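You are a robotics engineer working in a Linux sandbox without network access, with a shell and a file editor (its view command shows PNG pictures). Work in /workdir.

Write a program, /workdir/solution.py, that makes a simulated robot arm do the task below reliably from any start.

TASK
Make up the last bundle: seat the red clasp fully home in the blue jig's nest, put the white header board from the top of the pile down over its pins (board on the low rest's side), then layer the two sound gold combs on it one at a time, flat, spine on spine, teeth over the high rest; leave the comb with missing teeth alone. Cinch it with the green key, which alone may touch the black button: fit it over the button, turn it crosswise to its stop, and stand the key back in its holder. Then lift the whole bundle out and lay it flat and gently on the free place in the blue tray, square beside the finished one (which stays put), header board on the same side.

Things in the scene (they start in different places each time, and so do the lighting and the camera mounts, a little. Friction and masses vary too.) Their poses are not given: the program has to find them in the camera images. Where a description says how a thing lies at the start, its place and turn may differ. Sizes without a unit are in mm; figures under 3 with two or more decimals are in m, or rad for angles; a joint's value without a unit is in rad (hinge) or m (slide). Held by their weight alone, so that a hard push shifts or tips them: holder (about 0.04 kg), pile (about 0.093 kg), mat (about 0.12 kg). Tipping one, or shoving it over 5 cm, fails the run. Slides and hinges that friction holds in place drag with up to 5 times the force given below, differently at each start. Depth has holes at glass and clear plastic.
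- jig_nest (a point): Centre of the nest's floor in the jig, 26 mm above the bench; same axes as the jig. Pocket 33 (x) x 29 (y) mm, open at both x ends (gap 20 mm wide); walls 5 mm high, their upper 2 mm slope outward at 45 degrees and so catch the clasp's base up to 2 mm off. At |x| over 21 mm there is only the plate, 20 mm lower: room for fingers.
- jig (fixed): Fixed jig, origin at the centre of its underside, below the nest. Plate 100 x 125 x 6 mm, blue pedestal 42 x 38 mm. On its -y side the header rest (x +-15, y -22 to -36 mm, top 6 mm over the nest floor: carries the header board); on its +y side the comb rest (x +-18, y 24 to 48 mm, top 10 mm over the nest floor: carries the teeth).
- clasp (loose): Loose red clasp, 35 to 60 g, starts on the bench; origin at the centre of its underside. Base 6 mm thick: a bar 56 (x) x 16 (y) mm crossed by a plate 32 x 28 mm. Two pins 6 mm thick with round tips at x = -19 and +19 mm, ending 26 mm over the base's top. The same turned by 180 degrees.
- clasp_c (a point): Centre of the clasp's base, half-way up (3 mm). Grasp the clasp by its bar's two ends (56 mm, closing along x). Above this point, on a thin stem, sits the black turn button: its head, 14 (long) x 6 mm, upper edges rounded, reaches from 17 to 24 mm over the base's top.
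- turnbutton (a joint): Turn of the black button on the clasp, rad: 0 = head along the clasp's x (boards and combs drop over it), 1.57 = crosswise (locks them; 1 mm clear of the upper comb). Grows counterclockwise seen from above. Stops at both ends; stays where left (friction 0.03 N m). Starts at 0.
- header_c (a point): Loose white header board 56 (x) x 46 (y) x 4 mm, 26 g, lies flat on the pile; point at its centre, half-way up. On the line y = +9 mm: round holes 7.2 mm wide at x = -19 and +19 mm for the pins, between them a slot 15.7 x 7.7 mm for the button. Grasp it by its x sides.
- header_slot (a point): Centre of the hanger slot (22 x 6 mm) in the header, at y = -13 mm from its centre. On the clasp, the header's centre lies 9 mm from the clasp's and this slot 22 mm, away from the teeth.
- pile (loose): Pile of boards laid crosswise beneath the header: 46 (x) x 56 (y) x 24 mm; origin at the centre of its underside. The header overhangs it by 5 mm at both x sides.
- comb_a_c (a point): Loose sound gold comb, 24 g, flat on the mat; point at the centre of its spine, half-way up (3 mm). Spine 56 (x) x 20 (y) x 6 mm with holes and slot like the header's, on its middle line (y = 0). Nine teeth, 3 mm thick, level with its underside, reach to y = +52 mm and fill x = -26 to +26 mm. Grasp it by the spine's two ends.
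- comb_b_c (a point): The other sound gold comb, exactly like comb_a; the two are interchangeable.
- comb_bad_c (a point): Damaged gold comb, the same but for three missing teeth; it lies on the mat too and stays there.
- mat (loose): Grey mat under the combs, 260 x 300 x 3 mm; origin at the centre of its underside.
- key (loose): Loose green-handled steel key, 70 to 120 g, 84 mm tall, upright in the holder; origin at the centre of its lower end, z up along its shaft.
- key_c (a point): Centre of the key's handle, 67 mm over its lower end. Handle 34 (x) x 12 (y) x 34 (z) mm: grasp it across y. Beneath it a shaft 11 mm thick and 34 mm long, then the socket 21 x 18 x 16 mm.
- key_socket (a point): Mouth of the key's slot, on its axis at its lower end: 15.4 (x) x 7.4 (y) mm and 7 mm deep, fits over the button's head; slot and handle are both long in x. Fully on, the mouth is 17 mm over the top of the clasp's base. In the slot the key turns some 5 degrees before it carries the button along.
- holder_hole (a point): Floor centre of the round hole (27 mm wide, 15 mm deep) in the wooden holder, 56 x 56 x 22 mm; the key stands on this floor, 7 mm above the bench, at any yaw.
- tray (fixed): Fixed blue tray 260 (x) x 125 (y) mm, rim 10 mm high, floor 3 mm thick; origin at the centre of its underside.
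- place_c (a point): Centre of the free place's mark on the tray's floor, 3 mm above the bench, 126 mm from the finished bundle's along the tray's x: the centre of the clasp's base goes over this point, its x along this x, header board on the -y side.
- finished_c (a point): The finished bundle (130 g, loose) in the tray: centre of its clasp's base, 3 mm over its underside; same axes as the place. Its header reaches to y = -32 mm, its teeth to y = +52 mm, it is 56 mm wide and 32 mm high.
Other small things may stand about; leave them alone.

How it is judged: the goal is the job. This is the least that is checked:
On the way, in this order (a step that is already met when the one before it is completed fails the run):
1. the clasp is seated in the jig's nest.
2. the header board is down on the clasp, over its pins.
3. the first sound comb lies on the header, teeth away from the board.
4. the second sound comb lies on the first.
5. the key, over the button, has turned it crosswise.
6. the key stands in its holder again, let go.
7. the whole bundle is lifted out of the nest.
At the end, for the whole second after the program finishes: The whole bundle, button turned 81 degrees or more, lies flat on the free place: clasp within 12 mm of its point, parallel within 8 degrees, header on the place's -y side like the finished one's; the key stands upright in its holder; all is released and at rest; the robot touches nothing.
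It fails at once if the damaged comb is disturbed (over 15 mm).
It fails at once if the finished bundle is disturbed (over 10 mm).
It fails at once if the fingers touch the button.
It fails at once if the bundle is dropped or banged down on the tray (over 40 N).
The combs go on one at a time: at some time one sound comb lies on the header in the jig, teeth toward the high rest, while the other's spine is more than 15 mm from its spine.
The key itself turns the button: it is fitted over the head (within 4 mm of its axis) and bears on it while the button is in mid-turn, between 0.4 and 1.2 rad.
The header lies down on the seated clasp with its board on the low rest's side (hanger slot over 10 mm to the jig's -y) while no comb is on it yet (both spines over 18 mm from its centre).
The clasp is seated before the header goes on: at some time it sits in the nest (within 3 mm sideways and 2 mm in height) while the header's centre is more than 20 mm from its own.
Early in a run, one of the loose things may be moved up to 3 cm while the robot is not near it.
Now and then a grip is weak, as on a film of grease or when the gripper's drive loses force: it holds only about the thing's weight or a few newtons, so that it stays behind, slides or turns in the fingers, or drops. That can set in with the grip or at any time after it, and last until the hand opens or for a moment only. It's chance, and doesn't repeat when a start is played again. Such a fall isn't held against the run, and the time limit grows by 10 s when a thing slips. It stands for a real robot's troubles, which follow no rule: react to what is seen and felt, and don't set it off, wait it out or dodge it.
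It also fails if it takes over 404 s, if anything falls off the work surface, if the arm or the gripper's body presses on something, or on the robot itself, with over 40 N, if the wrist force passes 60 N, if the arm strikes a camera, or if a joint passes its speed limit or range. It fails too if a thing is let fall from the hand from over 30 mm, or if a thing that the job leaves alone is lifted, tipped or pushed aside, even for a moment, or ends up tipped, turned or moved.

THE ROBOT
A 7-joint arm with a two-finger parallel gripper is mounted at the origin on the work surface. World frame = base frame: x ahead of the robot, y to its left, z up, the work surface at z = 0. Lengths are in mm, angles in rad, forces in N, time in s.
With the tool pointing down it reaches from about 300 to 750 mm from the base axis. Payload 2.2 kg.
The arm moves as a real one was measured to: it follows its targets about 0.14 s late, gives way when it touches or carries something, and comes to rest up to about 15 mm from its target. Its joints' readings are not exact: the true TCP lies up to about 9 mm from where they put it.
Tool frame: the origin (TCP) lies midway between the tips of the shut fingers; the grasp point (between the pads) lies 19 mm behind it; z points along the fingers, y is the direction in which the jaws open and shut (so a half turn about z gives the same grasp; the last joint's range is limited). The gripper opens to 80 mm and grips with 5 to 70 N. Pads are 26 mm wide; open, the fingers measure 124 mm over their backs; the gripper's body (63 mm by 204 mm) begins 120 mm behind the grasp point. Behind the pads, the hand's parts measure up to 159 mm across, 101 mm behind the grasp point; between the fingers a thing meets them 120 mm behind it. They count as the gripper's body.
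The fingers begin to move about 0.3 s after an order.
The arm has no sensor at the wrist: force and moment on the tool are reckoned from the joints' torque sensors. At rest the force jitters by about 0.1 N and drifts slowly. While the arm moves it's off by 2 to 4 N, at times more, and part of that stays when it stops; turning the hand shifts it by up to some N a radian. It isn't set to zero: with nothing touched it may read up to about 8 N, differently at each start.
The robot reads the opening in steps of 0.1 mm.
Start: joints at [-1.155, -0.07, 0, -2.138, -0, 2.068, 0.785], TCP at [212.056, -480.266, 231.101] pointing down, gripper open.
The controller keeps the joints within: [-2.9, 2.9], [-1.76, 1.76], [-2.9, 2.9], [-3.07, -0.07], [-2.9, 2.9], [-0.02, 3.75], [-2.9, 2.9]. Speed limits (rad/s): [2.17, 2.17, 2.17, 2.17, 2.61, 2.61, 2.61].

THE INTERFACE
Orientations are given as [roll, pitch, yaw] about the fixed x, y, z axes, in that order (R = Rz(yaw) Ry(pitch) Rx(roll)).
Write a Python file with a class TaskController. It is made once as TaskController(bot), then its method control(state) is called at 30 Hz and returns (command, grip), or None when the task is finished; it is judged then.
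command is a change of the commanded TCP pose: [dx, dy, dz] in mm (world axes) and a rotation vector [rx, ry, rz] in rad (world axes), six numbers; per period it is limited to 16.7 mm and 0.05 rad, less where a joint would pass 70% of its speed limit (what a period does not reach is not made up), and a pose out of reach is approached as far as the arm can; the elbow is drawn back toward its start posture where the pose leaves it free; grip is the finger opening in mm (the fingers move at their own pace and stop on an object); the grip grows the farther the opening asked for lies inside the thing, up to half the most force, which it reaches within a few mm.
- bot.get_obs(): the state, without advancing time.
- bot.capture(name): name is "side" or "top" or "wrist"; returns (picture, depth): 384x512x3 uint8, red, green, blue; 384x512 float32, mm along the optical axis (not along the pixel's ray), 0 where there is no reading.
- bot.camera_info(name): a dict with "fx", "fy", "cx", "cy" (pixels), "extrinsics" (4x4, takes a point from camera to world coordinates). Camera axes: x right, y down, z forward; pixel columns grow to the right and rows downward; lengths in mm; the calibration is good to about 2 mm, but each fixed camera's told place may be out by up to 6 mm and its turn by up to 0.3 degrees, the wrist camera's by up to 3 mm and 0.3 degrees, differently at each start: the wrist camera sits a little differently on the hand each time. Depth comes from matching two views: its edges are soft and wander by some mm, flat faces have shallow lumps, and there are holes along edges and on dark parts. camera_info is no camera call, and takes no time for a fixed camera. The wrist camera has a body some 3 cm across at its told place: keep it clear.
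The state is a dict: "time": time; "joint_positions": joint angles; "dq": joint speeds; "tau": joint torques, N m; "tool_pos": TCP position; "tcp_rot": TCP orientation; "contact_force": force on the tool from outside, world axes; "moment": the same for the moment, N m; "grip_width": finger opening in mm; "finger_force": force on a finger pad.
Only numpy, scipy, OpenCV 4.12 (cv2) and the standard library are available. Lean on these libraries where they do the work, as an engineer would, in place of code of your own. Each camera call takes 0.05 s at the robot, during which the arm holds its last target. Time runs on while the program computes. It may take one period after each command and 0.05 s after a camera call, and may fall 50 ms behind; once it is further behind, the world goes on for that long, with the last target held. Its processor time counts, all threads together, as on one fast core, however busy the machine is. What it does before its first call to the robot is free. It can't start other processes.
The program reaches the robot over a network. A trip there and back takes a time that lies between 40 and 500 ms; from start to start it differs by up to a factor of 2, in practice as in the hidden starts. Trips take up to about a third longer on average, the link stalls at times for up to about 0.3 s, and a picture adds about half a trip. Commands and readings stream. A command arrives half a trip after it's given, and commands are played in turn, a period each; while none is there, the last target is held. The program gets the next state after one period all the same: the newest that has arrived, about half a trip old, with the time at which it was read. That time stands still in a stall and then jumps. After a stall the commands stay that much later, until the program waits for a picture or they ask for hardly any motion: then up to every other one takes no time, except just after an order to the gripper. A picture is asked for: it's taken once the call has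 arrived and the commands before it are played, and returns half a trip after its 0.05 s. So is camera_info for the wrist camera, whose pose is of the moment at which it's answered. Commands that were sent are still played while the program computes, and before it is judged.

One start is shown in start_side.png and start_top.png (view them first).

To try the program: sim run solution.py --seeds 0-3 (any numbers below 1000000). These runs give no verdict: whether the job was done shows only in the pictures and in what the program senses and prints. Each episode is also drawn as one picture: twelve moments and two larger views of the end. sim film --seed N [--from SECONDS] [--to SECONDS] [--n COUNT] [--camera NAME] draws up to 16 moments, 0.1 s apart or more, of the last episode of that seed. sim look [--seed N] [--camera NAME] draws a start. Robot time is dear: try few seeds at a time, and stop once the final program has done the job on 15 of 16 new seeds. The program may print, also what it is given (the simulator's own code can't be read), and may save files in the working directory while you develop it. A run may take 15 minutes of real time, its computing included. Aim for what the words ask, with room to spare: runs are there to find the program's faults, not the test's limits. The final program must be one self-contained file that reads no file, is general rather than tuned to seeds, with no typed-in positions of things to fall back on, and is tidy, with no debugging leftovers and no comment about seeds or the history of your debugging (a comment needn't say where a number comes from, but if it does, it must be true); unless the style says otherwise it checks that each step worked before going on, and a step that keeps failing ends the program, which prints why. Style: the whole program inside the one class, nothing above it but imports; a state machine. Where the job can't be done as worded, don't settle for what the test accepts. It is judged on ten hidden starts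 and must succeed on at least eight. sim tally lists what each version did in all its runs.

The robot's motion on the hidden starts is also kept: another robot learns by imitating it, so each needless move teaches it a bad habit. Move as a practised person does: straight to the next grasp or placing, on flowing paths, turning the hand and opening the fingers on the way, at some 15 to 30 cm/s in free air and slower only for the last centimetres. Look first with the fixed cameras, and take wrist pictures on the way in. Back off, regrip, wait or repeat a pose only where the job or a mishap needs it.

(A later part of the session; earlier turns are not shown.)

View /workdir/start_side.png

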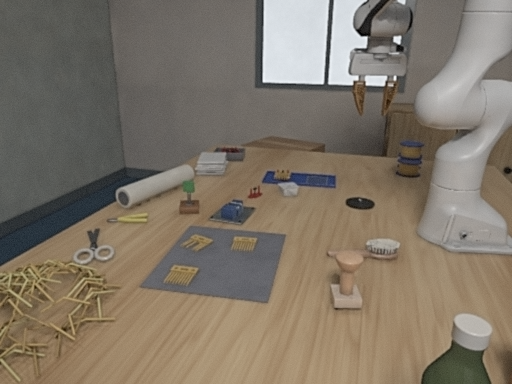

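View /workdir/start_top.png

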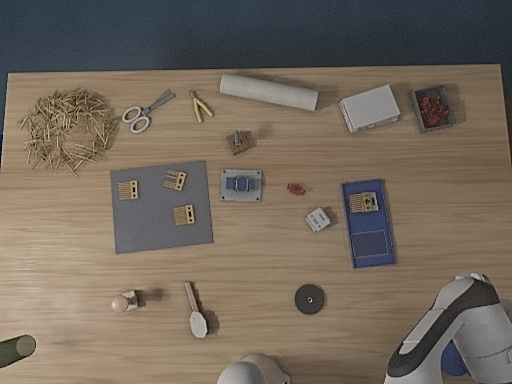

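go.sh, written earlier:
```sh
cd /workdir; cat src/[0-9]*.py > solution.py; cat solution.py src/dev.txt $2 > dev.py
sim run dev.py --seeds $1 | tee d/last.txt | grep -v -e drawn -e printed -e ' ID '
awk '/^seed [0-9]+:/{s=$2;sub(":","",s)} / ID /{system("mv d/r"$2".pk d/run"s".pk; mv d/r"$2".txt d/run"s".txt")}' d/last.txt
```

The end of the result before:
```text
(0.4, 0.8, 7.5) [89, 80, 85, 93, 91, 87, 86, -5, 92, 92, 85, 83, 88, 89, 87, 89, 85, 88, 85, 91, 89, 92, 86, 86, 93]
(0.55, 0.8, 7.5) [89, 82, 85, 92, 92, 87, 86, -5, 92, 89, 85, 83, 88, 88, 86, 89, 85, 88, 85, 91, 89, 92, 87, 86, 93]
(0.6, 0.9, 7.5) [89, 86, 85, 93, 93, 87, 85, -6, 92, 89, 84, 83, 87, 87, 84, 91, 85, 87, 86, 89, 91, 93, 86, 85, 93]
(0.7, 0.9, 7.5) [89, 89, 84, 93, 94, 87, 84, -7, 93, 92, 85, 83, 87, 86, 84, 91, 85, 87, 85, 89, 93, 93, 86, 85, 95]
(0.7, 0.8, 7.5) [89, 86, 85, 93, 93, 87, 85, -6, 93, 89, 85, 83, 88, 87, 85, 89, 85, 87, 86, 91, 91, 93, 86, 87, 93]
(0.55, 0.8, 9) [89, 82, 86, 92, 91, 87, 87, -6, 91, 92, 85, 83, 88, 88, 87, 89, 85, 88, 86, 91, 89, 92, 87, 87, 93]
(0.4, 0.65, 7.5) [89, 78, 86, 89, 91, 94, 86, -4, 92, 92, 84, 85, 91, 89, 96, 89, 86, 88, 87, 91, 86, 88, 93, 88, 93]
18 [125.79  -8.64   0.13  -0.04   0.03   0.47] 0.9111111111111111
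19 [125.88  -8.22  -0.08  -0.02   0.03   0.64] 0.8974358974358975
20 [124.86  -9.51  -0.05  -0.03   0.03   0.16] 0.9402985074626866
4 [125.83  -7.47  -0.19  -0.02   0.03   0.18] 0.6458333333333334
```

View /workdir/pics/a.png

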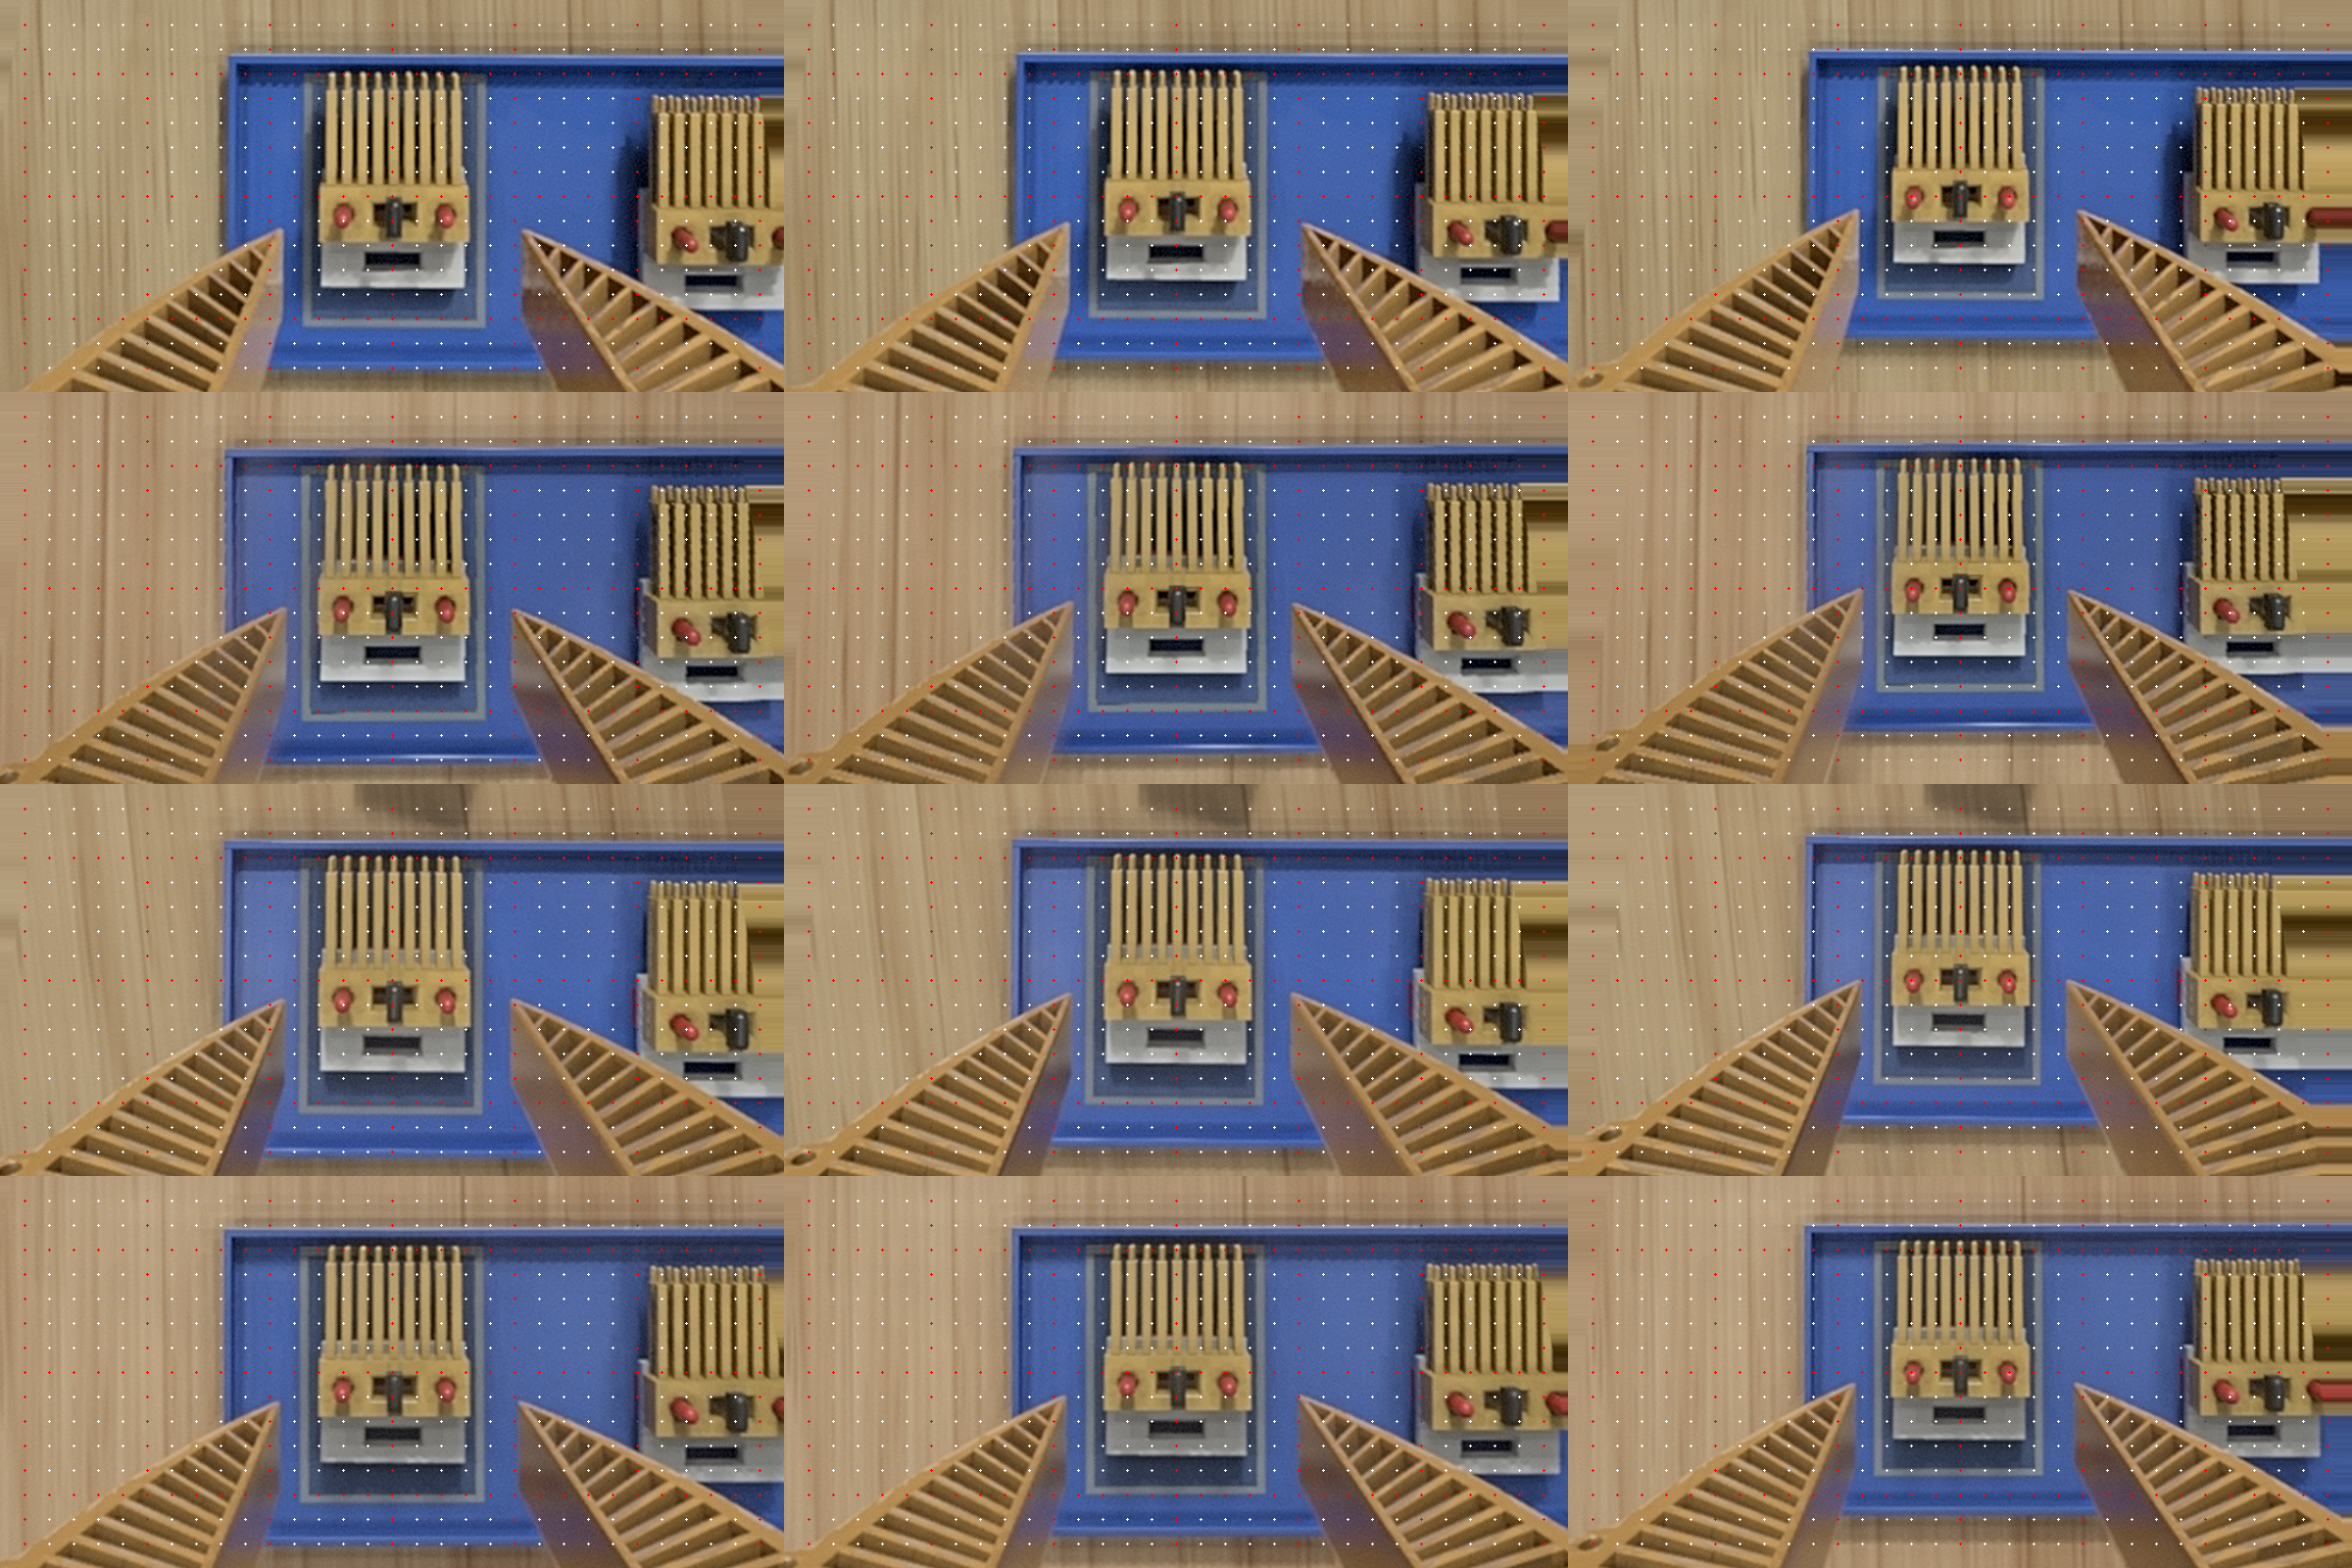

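```bash
cd /workdir && python3 - <<'E'
from ed import *
rep("70), 0, 0.8))","70), 0.55, 0.8))");rep("- [7.5, 3]).max(2)","- [9, 3]).max(2)")
rep("np.radians(82.5)","self.CROSSWISE")
rep('''    RELIEF =''','''    CROSSWISE = np.radians(80)                      # the camera reads a button on its stop as 83 degrees or more
    RELIEF =''')
rep('''            "mark": [(box(-50, 50, -58, 54), 0, 0, tray_blue, None), (box(-37.5, 37.5, -51.5, 51.5), 0, 0, steel, "top"),
                     (box(-34, 34, -48.5, 48.5), 0, 0, mark_blue, "top")],
''','''            "mark": [(box(-37.5, 37.5, -52, 52), 0, 0, steel, "top"), (box(-34, 34, -49, 49), 0, 0, mark_blue, "top"),
                     *[(box(-60, 60, rim - 1.5, rim + 1.5), 0, 7, tray_blue, "top") for rim in (-64, 58)]],
''')
rep('*models["mark"][1:]','*models["mark"][:2]')
E
cat > mk.py <<'E'
from vt2 import *
import glob
from types import SimpleNamespace as S
ims=[];C.steps=C.build_steps();C.step_index=6;C.jig_sighting=1
for n in sys.argv[1:]:
    D=load(n);m=[f for f in D['F'] if f[1]=='mark']
    if not m: continue
    f=[g for g in m if g[0]==m[-1][0]][0];v=C.make_view(*D['V'][f[0]]);r=[]
    for d in ([0,0,0],[8,8,0],[-8,-8,0],[5,-12,0]):
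        C.known={'mark':f[2]@C.pose(d)};r.append(C.measure_target(v))
    T,a=r[0];print(n,ps(np.linalg.inv(f[3])@T)[[0,1,2,5]],round(a,2),[round(np.linalg.norm((T-x[0])[:3,3]),1) for x in r[1:]])
    v=C.make_view(*D['V'][-1]);ims.append(overlay(v,[(f[1],T)],150,480,(256,192)))
grid(ims[-8:],4,'pics/a.png')
E
python3 mk.py 0 2 3 4 5 6 7 9 10 11 13 14 15 16 17 18 19 20 21
```

View /workdir/pics/a.png

```text
0 [ 0.05 -7.67  0.74 -0.06] 0.82 [np.float64(0.0), np.float64(31.4), np.float64(3.3)]
2 [ 0.05 -7.7   0.42  0.04] 0.88 [np.float64(0.1), np.float64(7.2), np.float64(3.6)]
3 [ 0.04 -7.6   0.29  0.01] 0.87 [np.float64(0.0), np.float64(0.0), np.float64(27.5)]
4 [-0.   -7.55 -0.    0.03] 0.86 [np.float64(0.0), np.float64(0.0), np.float64(4.0)]
5 [ 0.   -7.58  0.05 -0.  ] 0.85 [np.float64(31.7), np.float64(31.7), np.float64(31.7)]
6 [ 0.05 -7.68  0.42 -0.01] 0.88 [np.float64(0.0), np.float64(31.7), np.float64(3.2)]
7 [ 0.09 -7.6   0.68 -0.  ] 0.86 [np.float64(0.3), np.float64(32.2), np.float64(4.8)]
9 [ 0.05 -7.53  0.32 -0.  ] 0.86 [np.float64(32.0), np.float64(31.9), np.float64(28.9)]
10 [ 0.06 -7.49  0.49 -0.01] 0.86 [np.float64(0.3), np.float64(0.4), np.float64(0.1)]
11 [ 0.1  -7.51  0.81 -0.09] 0.85 [np.float64(31.0), np.float64(24.7), np.float64(5.2)]
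13 [ 0.07 -7.64  0.48 -0.02] 0.78 [np.float64(0.0), np.float64(0.0), np.float64(4.7)]
14 [ 0.16 -7.32  0.94  0.09] 0.86 [np.float64(2.6), np.float64(33.2), np.float64(2.6)]
15 [-0.05 -7.84 -0.15 -0.09] 0.78 [np.float64(31.6), np.float64(27.8), np.float64(3.1)]
16 [ 0.06 -7.77  0.56 -0.02] 0.86 [np.float64(0.0), np.float64(0.0), np.float64(3.3)]
17 [ 0.02 -7.61  0.41 -0.14] 0.87 [np.float64(34.6), np.float64(23.1), np.float64(5.0)]
18 [ 0.03 -7.57  0.29 -0.02] 0.88 [np.float64(0.1), np.float64(34.7), np.float64(3.9)]
19 [-0.02 -7.45 -0.3   0.05] 0.86 [np.float64(0.0), np.float64(22.9), np.float64(4.9)]
20 [-0.05 -7.68 -0.48  0.07] 0.86 [np.float64(0.1), np.float64(31.5), np.float64(3.3)]
21 [ 0.01 -7.55  0.2  -0.08] 0.87 [np.float64(31.1), np.float64(26.0), np.float64(4.7)]
```

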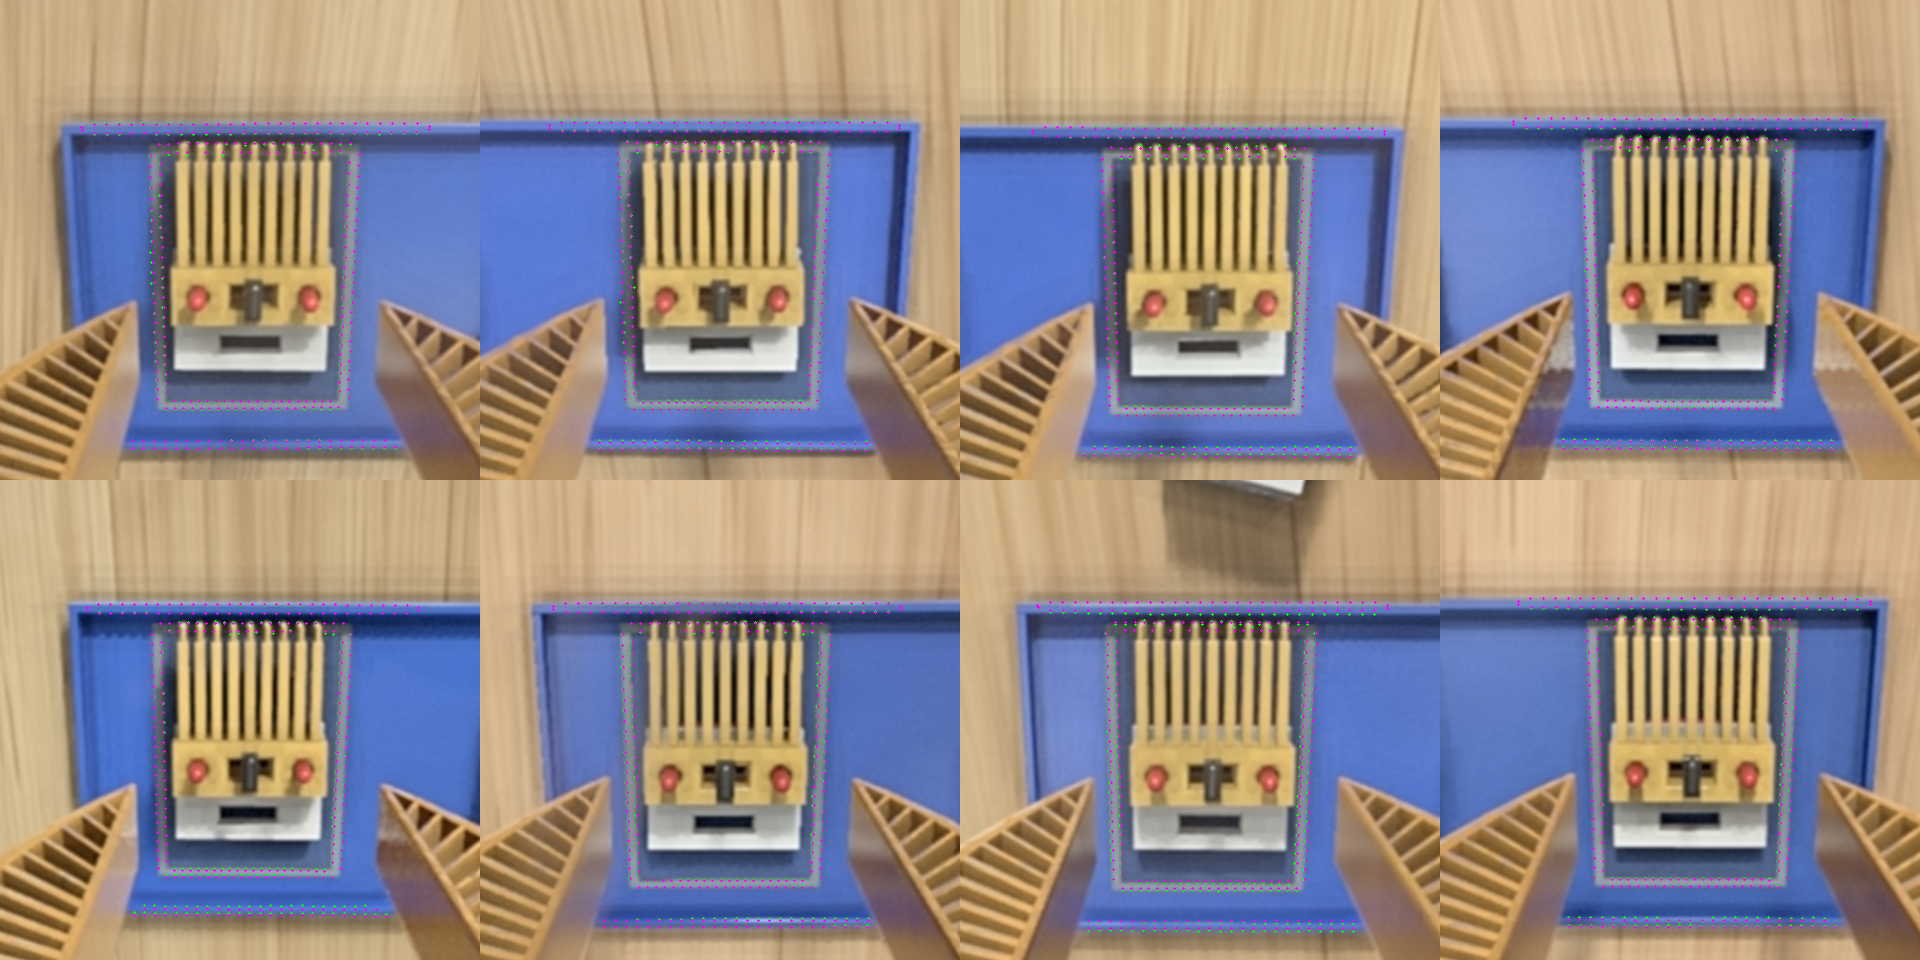

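```bash
cd /workdir && cp -r src src_bak && python3 - <<'E'
from ed import *
rep('''        seen = self.sample(nearest, pixels, cv2.INTER_NEAREST) > distance - self.RELIEF.get(kind, 13)
        seen &= np.all((pixels > 6) & (pixels < np.array(view.depth.shape[::-1]) - 7), 1)
        offsets = np.arange(-span - 1, span + 1.01, 0.25)
        profile = self.sample(view.rgb, pixels[:, None] + offsets[:, None] * normals[:, None], cv2.INTER_CUBIC)
''','''        offsets = np.arange(-span - 1, span + 1.01, 0.25)
        across = pixels[:, None] + offsets[:, None] * normals[:, None]
        in_sight = self.sample(nearest, across, cv2.INTER_NEAREST) > distance[:, None] - self.RELIEF.get(kind, 13)
        seen = in_sight[:, len(offsets) // 2] & np.all((pixels > 6) & (pixels < np.array(view.depth.shape[::-1]) - 7), 1)
        profile = self.sample(view.rgb, across, cv2.INTER_CUBIC)
''')
rep('''        contrast = np.linalg.norm(grey + 2.5 * (slope - grey), axis=2)
''','''        contrast = np.linalg.norm(grey + 2.5 * (slope - grey), axis=2)
        if kind == "mark":                          # its faint lines must not be drawn to the teeth held before it
            contrast *= in_sight[:, 2:-2]
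''')
E
sed -i 's/\[round(np.linalg.norm((T-x\[0\])\[:3,3\]),1) for x in r\[1:\]\]/ps(np.linalg.inv(T)@f[2])[[0,1,5]],["%.1f %.2f"%(np.linalg.norm((T-x[0])[:3,3]),x[1]) for x in r[1:]]/' mk.py
python3 mk.py 0 2 3 4 5 6 7 9 10 11 13 14 15 16 17 18 19 20 21
```

```text
0 [ 0.06 -7.67  0.71 -0.06] 0.85 [-1.05 -3.66  0.7 ] ['0.0 0.85', '31.4 0.81', '2.6 0.46']
2 [ 0.05 -7.7   0.42  0.04] 0.88 [ 0.48 -6.69  0.32] ['0.1 0.88', '3.6 0.60', '3.7 0.60']
3 [ 0.04 -7.6   0.31  0.03] 0.87 [8.8  0.6  0.89] ['0.2 0.87', '0.1 0.87', '6.8 0.36']
4 [ 0.   -7.55  0.02  0.03] 0.86 [4.87 2.29 0.75] ['8.0 0.46', '31.9 0.68', '3.1 0.70']
5 [ 0.01 -7.58  0.05  0.  ] 0.85 [ 3.9   2.05 -0.61] ['31.7 0.82', '3.0 0.55', '32.1 0.56']
6 [ 0.05 -7.68  0.42 -0.01] 0.88 [ 6.96 -1.22  1.66] ['0.0 0.88', '0.5 0.88', '3.2 0.49']
7 [ 0.09 -7.6   0.68 -0.  ] 0.86 [ 5.76 -1.85  0.77] ['0.0 0.87', '0.3 0.87', '8.2 0.37']
9 [ 0.06 -7.53  0.36 -0.  ] 0.86 [ 5.19  0.45 -0.54] ['32.0 0.77', '0.0 0.86', '3.6 0.63']
10 [ 0.05 -7.49  0.4  -0.01] 0.86 [7.05 2.46 0.01] ['0.0 0.86', '0.0 0.86', '5.4 0.40']
11 [ 0.09 -7.52  0.82 -0.11] 0.77 [ 6.14 -0.88 -1.24] ['31.0 0.75', '0.0 0.82', '31.3 0.68']
13 [ 0.07 -7.64  0.48 -0.02] 0.78 [ 5.13 -1.71  0.57] ['0.0 0.78', '0.0 0.78', '8.3 0.48']
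14 [ 0.13 -7.35  0.79  0.09] 0.86 [9.55 5.22 0.64] ['50.7 0.24', '6.7 0.70', '4.5 0.41']
15 [-0.04 -7.85 -0.09 -0.09] 0.8 [ 3.44 -0.43 -0.76] ['31.5 0.71', '0.0 0.81', '27.4 0.38']
16 [ 0.07 -7.77  0.6  -0.02] 0.89 [ 2.93 -4.66 -0.4 ] ['31.5 0.71', '0.0 0.89', '31.4 0.77']
17 [ 0.01 -7.61  0.46 -0.14] 0.87 [ 6.72 -0.78  0.72] ['34.7 0.73', '0.0 0.87', '31.8 0.50']
18 [ 0.05 -7.58  0.33 -0.03] 0.88 [ 3.37 -0.79  0.02] ['2.6 0.46', '0.0 0.88', '0.0 0.88']
19 [-0.   -7.45 -0.25  0.07] 0.86 [11.47  6.71  1.5 ] ['7.9 0.15', '0.0 0.86', '3.5 0.44']
20 [-0.04 -7.67 -0.45  0.06] 0.86 [7.83 1.07 0.67] ['10.3 0.23', '0.3 0.87', '11.5 0.35']
21 [ 0.   -7.56  0.21 -0.09] 0.87 [ 3.54 -0.75 -1.44] ['31.1 0.81', '0.0 0.87', '5.4 0.46']
```

```bash
cd /workdir && cat toptest.py; python3 - <<'E'
from ed import *
rep('''        if kind == "mark":                          # its faint lines must not be drawn to the teeth held before it
            contrast *= in_sight[:, 2:-2]
        return points[seen], pixels[seen], normals[seen], offsets[2:-2], contrast[seen]
''','''        if coarse:
            contrast, seen = contrast * in_sight[:, 2:-2], in_picture
        return points[seen], pixels[seen], normals[seen], offsets[2:-2], contrast[seen]
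''')
rep('''        seen = in_sight[:, len(offsets) // 2] & np.all((pixels > 6) & (pixels < np.array(view.depth.shape[::-1]) - 7), 1)
''','''        in_picture = np.all((pixels > 6) & (pixels < np.array(view.depth.shape[::-1]) - 7), 1)
        seen = in_picture & in_sight[:, len(offsets) // 2]
''')
rep('''    def edge_profiles(self, view, kind, T, span):
        """The model's visible edge points, their pixels and normals, and the contrast up to span pixels across."""''',
'''    def edge_profiles(self, view, kind, T, span):
        """The model's visible edge points, their pixels and normals, and the contrast up to span pixels across."""''')
rep('''        if coarse:
''','''        if span > 20:                               # so wide a search runs behind the fingers and their load
''')
rep('''        if found["tray"]:
            finished = self.apply(found["tray"][0], [[-self.PLACE_PITCH, 0, 0], [self.PLACE_PITCH, 0, 0]])
            found["comb"] = [T for T in found["comb"] if cdist([T[:3, 3]], finished).min() > 50]
''','''        if found["tray"]:
            self.read_tray(view, found["tray"][0])
            found["comb"] = [T for T in found["comb"] if self.gap(T, self.known["finished"]) > 50]
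''')
rep('''        self.known = {kind: found[kind][0] for kind in ("clasp", "header", "key", "jig")}
        self.known["mark"] = found["tray"][0]
''','''        self.known.update({kind: found[kind][0] for kind in ("clasp", "header", "key", "jig")})
''')
rep('''    def standing_points(''','''    def read_tray(self, view, tray):
        """Note the finished bundle, the free place's mark turned like it, and at which side of the mark the tray ends."""
        finished, _ = self.match(view, "bundle", self.apply(tray, [self.PLACE_PITCH, 0, 0]), 22,
                                 self.yaw_of(tray) + np.array([0, np.pi]))
        side = np.sign(finished[:3, 0] @ tray[:3, 0])
        self.known.update(finished=finished, mark=tray @ self.pose([0, 0, 0], np.arccos(side)))
        self.models = self.build_models(tray_end=-65.5 * side)

    def standing_points(''')
rep("def build_models(self):","def build_models(self, tray_end=-65.5):")
rep('''for rim in (-64, 58)]],''','''for rim in (-64, 58)],
                     (box(tray_end - 1.5, tray_end + 1.5, -60, 54), 0, 7, tray_blue, "top")],''')
rep('''        in_tray = self.apply(np.linalg.inv(self.known["mark"]), part[:3, 3])
        if np.hypot(abs(in_tray[0]) - self.PLACE_PITCH, in_tray[1]) < 30:''','''        if self.gap(part, self.known["finished"]) < 30:''')
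rep('np.linalg.norm((part - self.known["jig"])[:2, 3]) < 6','self.gap(part, self.known["jig"]) < 6')
rep('''    @staticmethod
    def wrap(''','''    @staticmethod
    def gap(A, B):
        """Distance between two poses, seen from above."""
        return np.linalg.norm(A[:2, 3] - B[:2, 3])

    @staticmethod
    def wrap(''')
rep('''        yaws, found = np.radians(np.arange(0, period, 12)), []
        for centre in self.blobs(view, colour, seen_at, area):
            near = np.r_[centre[:2], z]
            if kind == "tray":
                found.append(self.match_tray(view, near, yaws))
            else:
                found.append(self.match(view, kind, near, {"jig": 45, "comb": 38}.get(kind, 18), yaws))
        found.sort(key=lambda f: -f[1])
        return [f for i, f in enumerate(found) if all(np.linalg.norm((f[0] - T)[:3, 3]) > 40 for T, _ in found[:i])]
''','''        yaws, reach = np.radians(np.arange(0, period, 12)), {"tray": 85, "jig": 45, "comb": 38}.get(kind, 18)
        found = sorted((self.match(view, kind, np.r_[centre[:2], z], reach, yaws)
                        for centre in self.blobs(view, colour, seen_at, area)), key=lambda f: -f[1])
        return [f for i, f in enumerate(found) if all(self.gap(f[0], T) > 40 for T, _ in found[:i])]
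''')
s=open('src/30_vision.py').read();i=s.index('    def match_tray');j=s.index('    def teeth_shares');open('src/30_vision.py','w').write(s[:i]+s[j:])
E
cat > mk.py <<'E'
from vt2 import *
ims=[];C.steps=C.build_steps();C.step_index=6;C.jig_sighting=1
for n in sys.argv[1:]:
    D=load(n);m=[f for f in D['F'] if f[1]=='mark']
    tv=C.make_view(*D['V'][0]);C.known={};tr=C.search(tv,'tray');C.read_tray(tv,tr[0][0])
    f=[g for g in m if g[0]==m[-1][0]][0];v=C.make_view(*D['V'][f[0]]);r=[]
    for d in ([0,0,0],[8,8,0],[-8,-8,0],[5,-12,0],[-15,0,0]):
        C.known={'mark':f[2]@C.pose(d)};r.append(C.measure_target(v))
    T,a=r[0];print(n,[round(x[1],2) for x in tr],ps(np.linalg.inv(f[3])@T)[[0,1,2,5]],round(a,2),["%.1f %.2f"%(np.linalg.norm((T-x[0])[:3,3]),x[1]) for x in r[1:]])
E
python3 mk.py 0 2 3 4 5 6 7 9 10 11 13 14 15 16 17 18 19 20 21
cat > jg.py <<'E'
from vt2 import *
ims=[];C.steps=C.build_steps();C.step_index=0;C.jig_sighting=None
for n in range(23):
    D=load(n);m=[f for f in D['F'] if f[1]=='jig']
    if not m:continue
    m=[g for g in m if g[0]==m[0][0]];f=m[0];T=max(m,key=lambda f:f[4])[3];v=C.make_view(*D['V'][f[0]]);r=[]
    for d in ([0,0,0],[8,8,0],[-8,-8,0],[5,-12,0]):
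        C.known={'jig':f[2]@C.pose(d)};r.append(C.measure_target(v))
    print(n,["%.1f %.2f"%(np.linalg.norm((T-x[0])[:3,3]),x[1]) for x in r])
E
python3 jg.py
```

```text
from vt2 import *
import glob
views=[]
for f in sorted(glob.glob('d/run*.pk')):
    a=pickle.load(open(f,'rb'))['V'][0];views.append((f,C.top_view(*a[:3])))
for f in sorted(glob.glob('pics/look_*.png'))[1:]:
    views.append((f,C.top_view(cv2.imread(f)[...,::-1],o['top'][1],o['top_i'])))
for f,v in views:
    s=f[-11:]
    for k in ('clasp','header','comb','key','jig','tray'):
        r=[x for x in C.search(v,k) if k!='comb' or x[0][1,3]>-100];s+=' |%s '%k[:2]+' '.join('%.2f'%x[1] for x in r[:4 if k=='comb' else 2])
        if r and k in('header','jig','tray'):s+=' %4.0f'%np.degrees(C.yaw_of(r[0][0]))
        if k=='comb':s+=' '+str(np.sort([C.teeth_shares(v,T).sum() for T,_ in r[:3]]).round(1))
    print(s)
0 [0.91] [ 0.16 -7.67  0.78 -0.09] 0.9 ['0.0 0.92', '3.2 0.54', '3.2 0.54', '0.2 0.92']
2 [0.9] [ 0.06 -7.69  0.44  0.05] 0.94 ['0.0 0.94', '3.8 0.65', '3.4 0.54', '0.0 0.94']
3 [0.88] [ 0.11 -7.61  0.16  0.09] 0.88 ['0.0 0.90', '0.0 0.88', '0.0 0.89', '0.0 0.89']
4 [0.91] [ 0.   -7.55  0.01  0.06] 0.9 ['0.0 0.90', '5.2 0.85', '0.0 0.90', '0.0 0.90']
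5 [0.89] [-0.08 -7.61 -0.13 -0.02] 0.89 ['0.0 0.89', '3.0 0.51', '0.0 0.89', '0.0 0.89']
6 [0.87] [ 0.1  -7.69  0.16  0.  ] 0.87 ['0.0 0.87', '0.0 0.87', '0.0 0.87', '0.0 0.87']
7 [0.9] [ 0.15 -7.61  0.39  0.  ] 0.86 ['0.0 0.87', '0.0 0.87', '0.2 0.87', '0.0 0.86']
9 [0.88] [ 0.05 -7.52  0.33  0.02] 0.93 ['0.0 0.93', '0.0 0.93', '3.8 0.67', '0.0 0.93']
10 [0.91] [ 0.13 -7.5   0.24  0.  ] 0.91 ['0.0 0.91', '0.0 0.91', '0.0 0.91', '0.0 0.91']
11 [0.88] [-0.23 -7.6  -0.66 -0.09] 0.92 ['0.0 0.92', '0.0 0.92', '3.9 0.56', '0.0 0.92']
13 [0.92] [ 0.13 -7.64  0.34 -0.02] 0.76 ['0.0 0.76', '0.0 0.76', '3.3 0.55', '0.0 0.76']
14 [0.91] [ 0.18 -7.34  0.88  0.06] 0.93 ['6.5 0.70', '0.0 0.93', '0.0 0.93', '0.1 0.93']
15 [0.92] [-0.2  -7.86 -0.47 -0.11] 0.79 ['0.0 0.78', '0.0 0.78', '0.0 0.78', '0.1 0.78']
16 [0.9] [-0.15 -7.8  -0.36 -0.07] 0.85 ['0.0 0.84', '0.0 0.85', '3.2 0.48', '0.1 0.85']
17 [0.88] [-0.13 -7.64 -0.18 -0.14] 0.89 ['0.0 0.89', '0.0 0.89', '0.6 0.51', '0.0 0.89']
18 [0.92] [ 0.12 -7.6  -0.19 -0.02] 0.92 ['0.0 0.92', '0.1 0.92', '0.1 0.92', '0.0 0.92']
19 [0.91] [-0.   -7.44 -0.3   0.08] 0.93 ['0.0 0.93', '0.0 0.93', '0.0 0.93', '0.0 0.93']
20 [0.9] [-0.04 -7.68 -0.49  0.06] 0.86 ['0.0 0.88', '0.2 0.91', '0.2 0.91', '0.0 0.87']
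21 [0.9] [-0.28 -7.63 -1.32 -0.1 ] 0.93 ['0.0 0.93', '0.0 0.93', '0.0 0.93', '0.0 0.93']
0 ['0.0 0.90', '0.0 0.90', '0.0 0.90', '0.0 0.91']
1 ['0.0 0.88', '28.9 0.32', '0.0 0.91', '0.0 0.91']
2 ['0.0 0.96', '0.2 0.95', '0.0 0.90', '0.0 0.90']
3 ['0.0 0.87', '0.0 0.86', '0.0 0.87', '0.0 0.87']
4 ['0.0 0.99', '0.0 0.98', '0.0 0.98', '0.0 0.98']
5 ['0.0 0.97', '0.0 0.97', '0.0 0.97', '0.0 0.97']
6 ['0.0 0.98', '0.0 0.98', '0.0 0.98', '0.0 0.98']
7 ['0.1 0.88', '0.1 0.87', '0.0 0.93', '0.1 0.87']
9 ['0.0 0.93', '0.0 0.93', '0.0 0.93', '0.0 0.92']
10 ['0.0 0.91', '0.0 0.91', '0.0 0.93', '0.0 0.91']
11 ['0.0 0.89', '0.1 0.87', '0.1 0.90', '0.0 0.87']
12 ['0.0 0.95', '0.0 0.95', '0.0 0.95', '0.0 0.95']
13 ['0.0 0.91', '0.0 0.92', '0.0 0.92', '0.0 0.92']
14 ['0.0 0.87', '0.0 0.88', '0.0 0.87', '0.0 0.88']
15 ['0.0 0.94', '0.0 0.94', '0.0 0.94', '0.0 0.94']
16 ['0.0 0.95', '0.0 0.95', '0.0 0.96', '0.0 0.93']
17 ['0.0 0.95', '7.8 0.72', '0.0 0.95', '0.0 0.95']
18 ['0.4 0.93', '0.3 0.93', '0.2 0.89', '0.2 0.89']
19 ['0.0 0.94', '0.0 0.96', '0.0 0.95', '0.0 0.95']
20 ['0.0 0.88', '0.0 0.88', '0.0 0.88', '0.0 0.88']
21 ['0.0 0.84', '0.0 0.85', '0.0 0.84', '0.0 0.84']
22 ['0.0 0.91', '0.0 0.96', '0.0 0.96', '0.0 0.95']
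```

```bash
cd /workdir && python3 - <<'E'
from ed import *
method('measure_target','''    def measure_target(self, view):
        """The target's pose and how well it fits. Once the jig's rests are covered, its plate is measured alone."""
        step = self.step
        kind = "plate" if step.target == "jig" and step.part in ("comb", "key") else step.target
        expected = self.levelled(view, self.known[step.target])
        first_sight = self.jig_sighting is None or kind == "mark"
        # The top camera cannot safely tell the jig's two rests apart.
        turns = (0, np.pi) if self.jig_sighting is None else (0,)

        def attempts(start, yaws, slack):
            return [self.fit(view, kind, start @ self.pose([0, 0, 0], yaw), (0.001, 0.001), slack=slack) for yaw in yaws]

        best = self.best(attempts(expected, turns, 50 if first_sight else 14))
        if best[1] < 0.65:
            skewed = np.add.outer(turns, [-0.12, -0.06, 0, 0.06, 0.12]).ravel()
            best = self.best([best, *attempts(expected, skewed, 60)])
        if first_sight and best[1] < 0.87:
            best = self.best([best, *attempts(best[0], [0], 30)])
        return best
''')
rep('''    def levelled(''','''    @staticmethod
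    def best(fits):
        """Of (pose, score) pairs, the one that scores highest."""
        return max(fits, key=lambda fit: fit[1])

    def levelled(''')
rep('best = max(best, self.fit(view, step.part, rough @ self.pose([0, 0, 0], skew)), key=lambda fit: fit[1])','best = self.best([best, self.fit(view, step.part, rough @ self.pose([0, 0, 0], skew))])')
rep('''        found = [(agreement, part) for part, agreement in found if''','''        found = [(part, agreement) for part, agreement in found if''')
rep("max(found, key=lambda f: f[0])[1]","self.best(found)[0]")
rep('''        height = yield from self.lower_until_stopped(goal[2] - 3.5, 26, 15)
        short = height - goal[2] - max(0, -self.held[2, 3])
        if not -2.5 < short < 2:
            self.grip_feel = "unsure"
        if short > 2:
''','''        seated = goal[2] + max(0, -self.held[2, 3])
        short = (yield from self.lower_until_stopped(goal[2] - 3.5, 26, 15)) - seated
        if not -2.5 < short < 2:
            self.grip_feel = "unsure"
        if short > 2 and step.target == "jig" and (yield from self.feel_for_fit()):
            short = (yield from self.lower_until_stopped(goal[2] - 3.5, 26, 15)) - seated
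        if short > 2:
''')
rep('''    def state_turn(''','''    def feel_for_fit(self):
        """Pressing lightly, stir a part that is caught and twist it to and fro. Returns whether it dropped in."""
        height = self.now["tool_pos"][2]
        yield from self.glide(self.aim + (height - 6 - self.aim[2]) * self.UP, 0.3)
        twist = 0.6 if self.step.part == "key" else 0.04
        middle = self.aim.copy()
        for phase in np.linspace(0, np.pi, 5 * self.RATE):
            if self.now["tool_pos"][2] < height - 1.5:
                return True
            stir = [2 * np.cos(10 * phase), 2 * np.sin(10 * phase), 0, twist * np.sin(2 * phase), 0]
            self.aim = middle + np.sin(phase) * np.array(stir)
            yield
        return False

    def state_turn(''')
E
python3 mk.py 0 2 3 4 5 6 7 9 10 11 13 14 15 16 17 18 19 20 21; python3 jg.py | grep -v "^[0-9]* \['0.. ....', '0.. ....', '0.. ....', '0.. ....'\]"
cat > inj1.txt <<'E'
    def state_insert(s):
        if s.step.target=='jig' and not hasattr(s.step,'inj') and s.step_index:
            s.step.inj=1
            if s.step.part=='key': s.held=s.held@s.pose([0,0,0],.35*(1 if float(s.id)*100%2<1 else -1))
            else: s.held=s.held@s.pose([[0,0,0],[2.5,0,0],[0,2.5,0],[-1.5,-1.5,0]][s.step_index])
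        return (yield from super().state_insert())
E
bash go.sh 22-23 inj1.txt; for n in 22 23; do grep -A4 insert d/run$n.txt | cut -c1-170; done
```

```text
0 [0.91] [ 0.16 -7.67  0.78 -0.09] 0.9 ['0.0 0.92', '0.0 0.90', '0.2 0.92', '0.2 0.92']
2 [0.9] [ 0.06 -7.69  0.44  0.05] 0.94 ['0.0 0.94', '0.0 0.94', '0.1 0.94', '0.0 0.94']
3 [0.88] [ 0.11 -7.61  0.16  0.09] 0.88 ['0.0 0.90', '0.0 0.88', '0.0 0.89', '0.0 0.89']
4 [0.91] [ 0.   -7.55  0.01  0.06] 0.9 ['0.0 0.90', '0.0 0.90', '0.0 0.90', '0.0 0.90']
5 [0.89] [-0.08 -7.61 -0.13 -0.02] 0.89 ['0.0 0.89', '0.0 0.89', '0.0 0.89', '0.0 0.89']
6 [0.87] [ 0.1  -7.69  0.16  0.  ] 0.87 ['0.0 0.87', '0.0 0.87', '0.0 0.87', '0.0 0.87']
7 [0.9] [ 0.15 -7.61  0.39  0.  ] 0.87 ['0.0 0.87', '0.0 0.87', '0.2 0.87', '0.0 0.87']
9 [0.88] [ 0.05 -7.52  0.33  0.02] 0.93 ['0.0 0.93', '0.0 0.93', '0.1 0.93', '0.0 0.93']
10 [0.91] [ 0.13 -7.5   0.24  0.  ] 0.91 ['0.0 0.91', '0.0 0.91', '0.0 0.91', '0.0 0.91']
11 [0.88] [-0.23 -7.6  -0.66 -0.09] 0.92 ['0.0 0.92', '0.0 0.92', '0.0 0.92', '0.0 0.92']
13 [0.92] [ 0.13 -7.64  0.34 -0.02] 0.76 ['0.0 0.76', '0.0 0.76', '0.0 0.76', '0.0 0.76']
14 [0.91] [ 0.18 -7.34  0.88  0.06] 0.93 ['6.5 0.70', '0.0 0.93', '0.0 0.93', '0.1 0.93']
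15 [0.92] [-0.2  -7.86 -0.47 -0.11] 0.79 ['0.0 0.78', '0.0 0.78', '0.0 0.79', '0.1 0.78']
16 [0.9] [-0.15 -7.8  -0.36 -0.07] 0.85 ['0.0 0.84', '0.0 0.85', '0.0 0.85', '0.1 0.85']
17 [0.88] [-0.13 -7.64 -0.18 -0.14] 0.89 ['0.0 0.89', '0.0 0.89', '0.0 0.89', '0.0 0.89']
18 [0.92] [ 0.12 -7.6  -0.19 -0.02] 0.92 ['0.0 0.92', '0.1 0.92', '0.1 0.92', '0.0 0.92']
19 [0.91] [-0.   -7.44 -0.3   0.08] 0.93 ['0.0 0.93', '0.0 0.93', '0.0 0.93', '0.0 0.93']
20 [0.9] [-0.03 -7.68 -0.48  0.06] 0.88 ['0.0 0.88', '0.2 0.91', '0.2 0.91', '0.1 0.88']
21 [0.9] [-0.28 -7.63 -1.32 -0.1 ] 0.93 ['0.0 0.93', '0.0 0.93', '0.0 0.93', '0.0 0.93']
1 ['0.0 0.88', '28.9 0.32', '0.0 0.91', '0.0 0.91']
17 ['0.0 0.95', '7.8 0.72', '0.0 0.95', '0.0 0.95']
seed 22: ran (12.64 s, 0.85 s of it while the program computed)
  peaks (forces smoothed over 0.04 s; joint_speed as a share of its limit): {'wrist_N': 8.53, 'joint_speed': 0.44}
    Traceback (most recent call last):
      File "/workdir/dev.py", line 1174, in control
        try:r=super().control(st)
              ~~~~~~~~~~~~~~~^^^^
      File "/workdir/dev.py", line 111, in control
        next(self.activity)
        ~~~~^^^^^^^^^^^^^^^
      File "/workdir/dev.py", line 372, in state_carry
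        target, target_agreement = self.measure_target(view)
                                   ~~~~~~~~~~~~~~~~~~~^^^^^^
      File "/workdir/dev.py", line 423, in measure_target
        best = self.best(attempts(expected, turns, 50 if first_sight else 14))
                         ~~~~~~~~^^^^^^^^^^^^^^^^^^^^^^^^^^^^^^^^^^^^^^^^^^^^
      File "/workdir/dev.py", line 421, in attempts
        return [self.fit(view, kind, start @ self.pose([0, 0, 0], yaw), (0.001, 0.001), slack=slack) for yaw in yaws]
                ~~~~~~~~^^^^^^^^^^^^^^^^^^^^^^^^^^^^^^^^^^^^^^^^^^^^^^^^^^^^^^^^^^^^^^^^^^^^^^^^^^^^
    TypeError: TaskController.fit() takes 4 positional arguments but 5 were given
seed 23: ran (12.59 s, 1.36 s of it while the program computed)
  peaks (forces smoothed over 0.04 s; joint_speed as a share of its limit): {'wrist_N': 4.76, 'joint_speed': 0.43}
    Traceback (most recent call last):
      File "/workdir/dev.py", line 1174, in control
        try:r=super().control(st)
              ~~~~~~~~~~~~~~~^^^^
      File "/workdir/dev.py", line 111, in control
        next(self.activity)
        ~~~~^^^^^^^^^^^^^^^
      File "/workdir/dev.py", line 372, in state_carry
        target, target_agreement = self.measure_target(view)
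                                   ~~~~~~~~~~~~~~~~~~~^^^^^^
      File "/workdir/dev.py", line 423, in measure_target
        best = self.best(attempts(expected, turns, 50 if first_sight else 14))
                         ~~~~~~~~^^^^^^^^^^^^^^^^^^^^^^^^^^^^^^^^^^^^^^^^^^^^
      File "/workdir/dev.py", line 421, in attempts
        return [self.fit(view, kind, start @ self.pose([0, 0, 0], yaw), (0.001, 0.001), slack=slack) for yaw in yaws]
                ~~~~~~~~^^^^^^^^^^^^^^^^^^^^^^^^^^^^^^^^^^^^^^^^^^^^^^^^^^^^^^^^^^^^^^^^^^^^^^^^^^^^
    TypeError: TaskController.fit() takes 4 positional arguments but 5 were given
2 run
```

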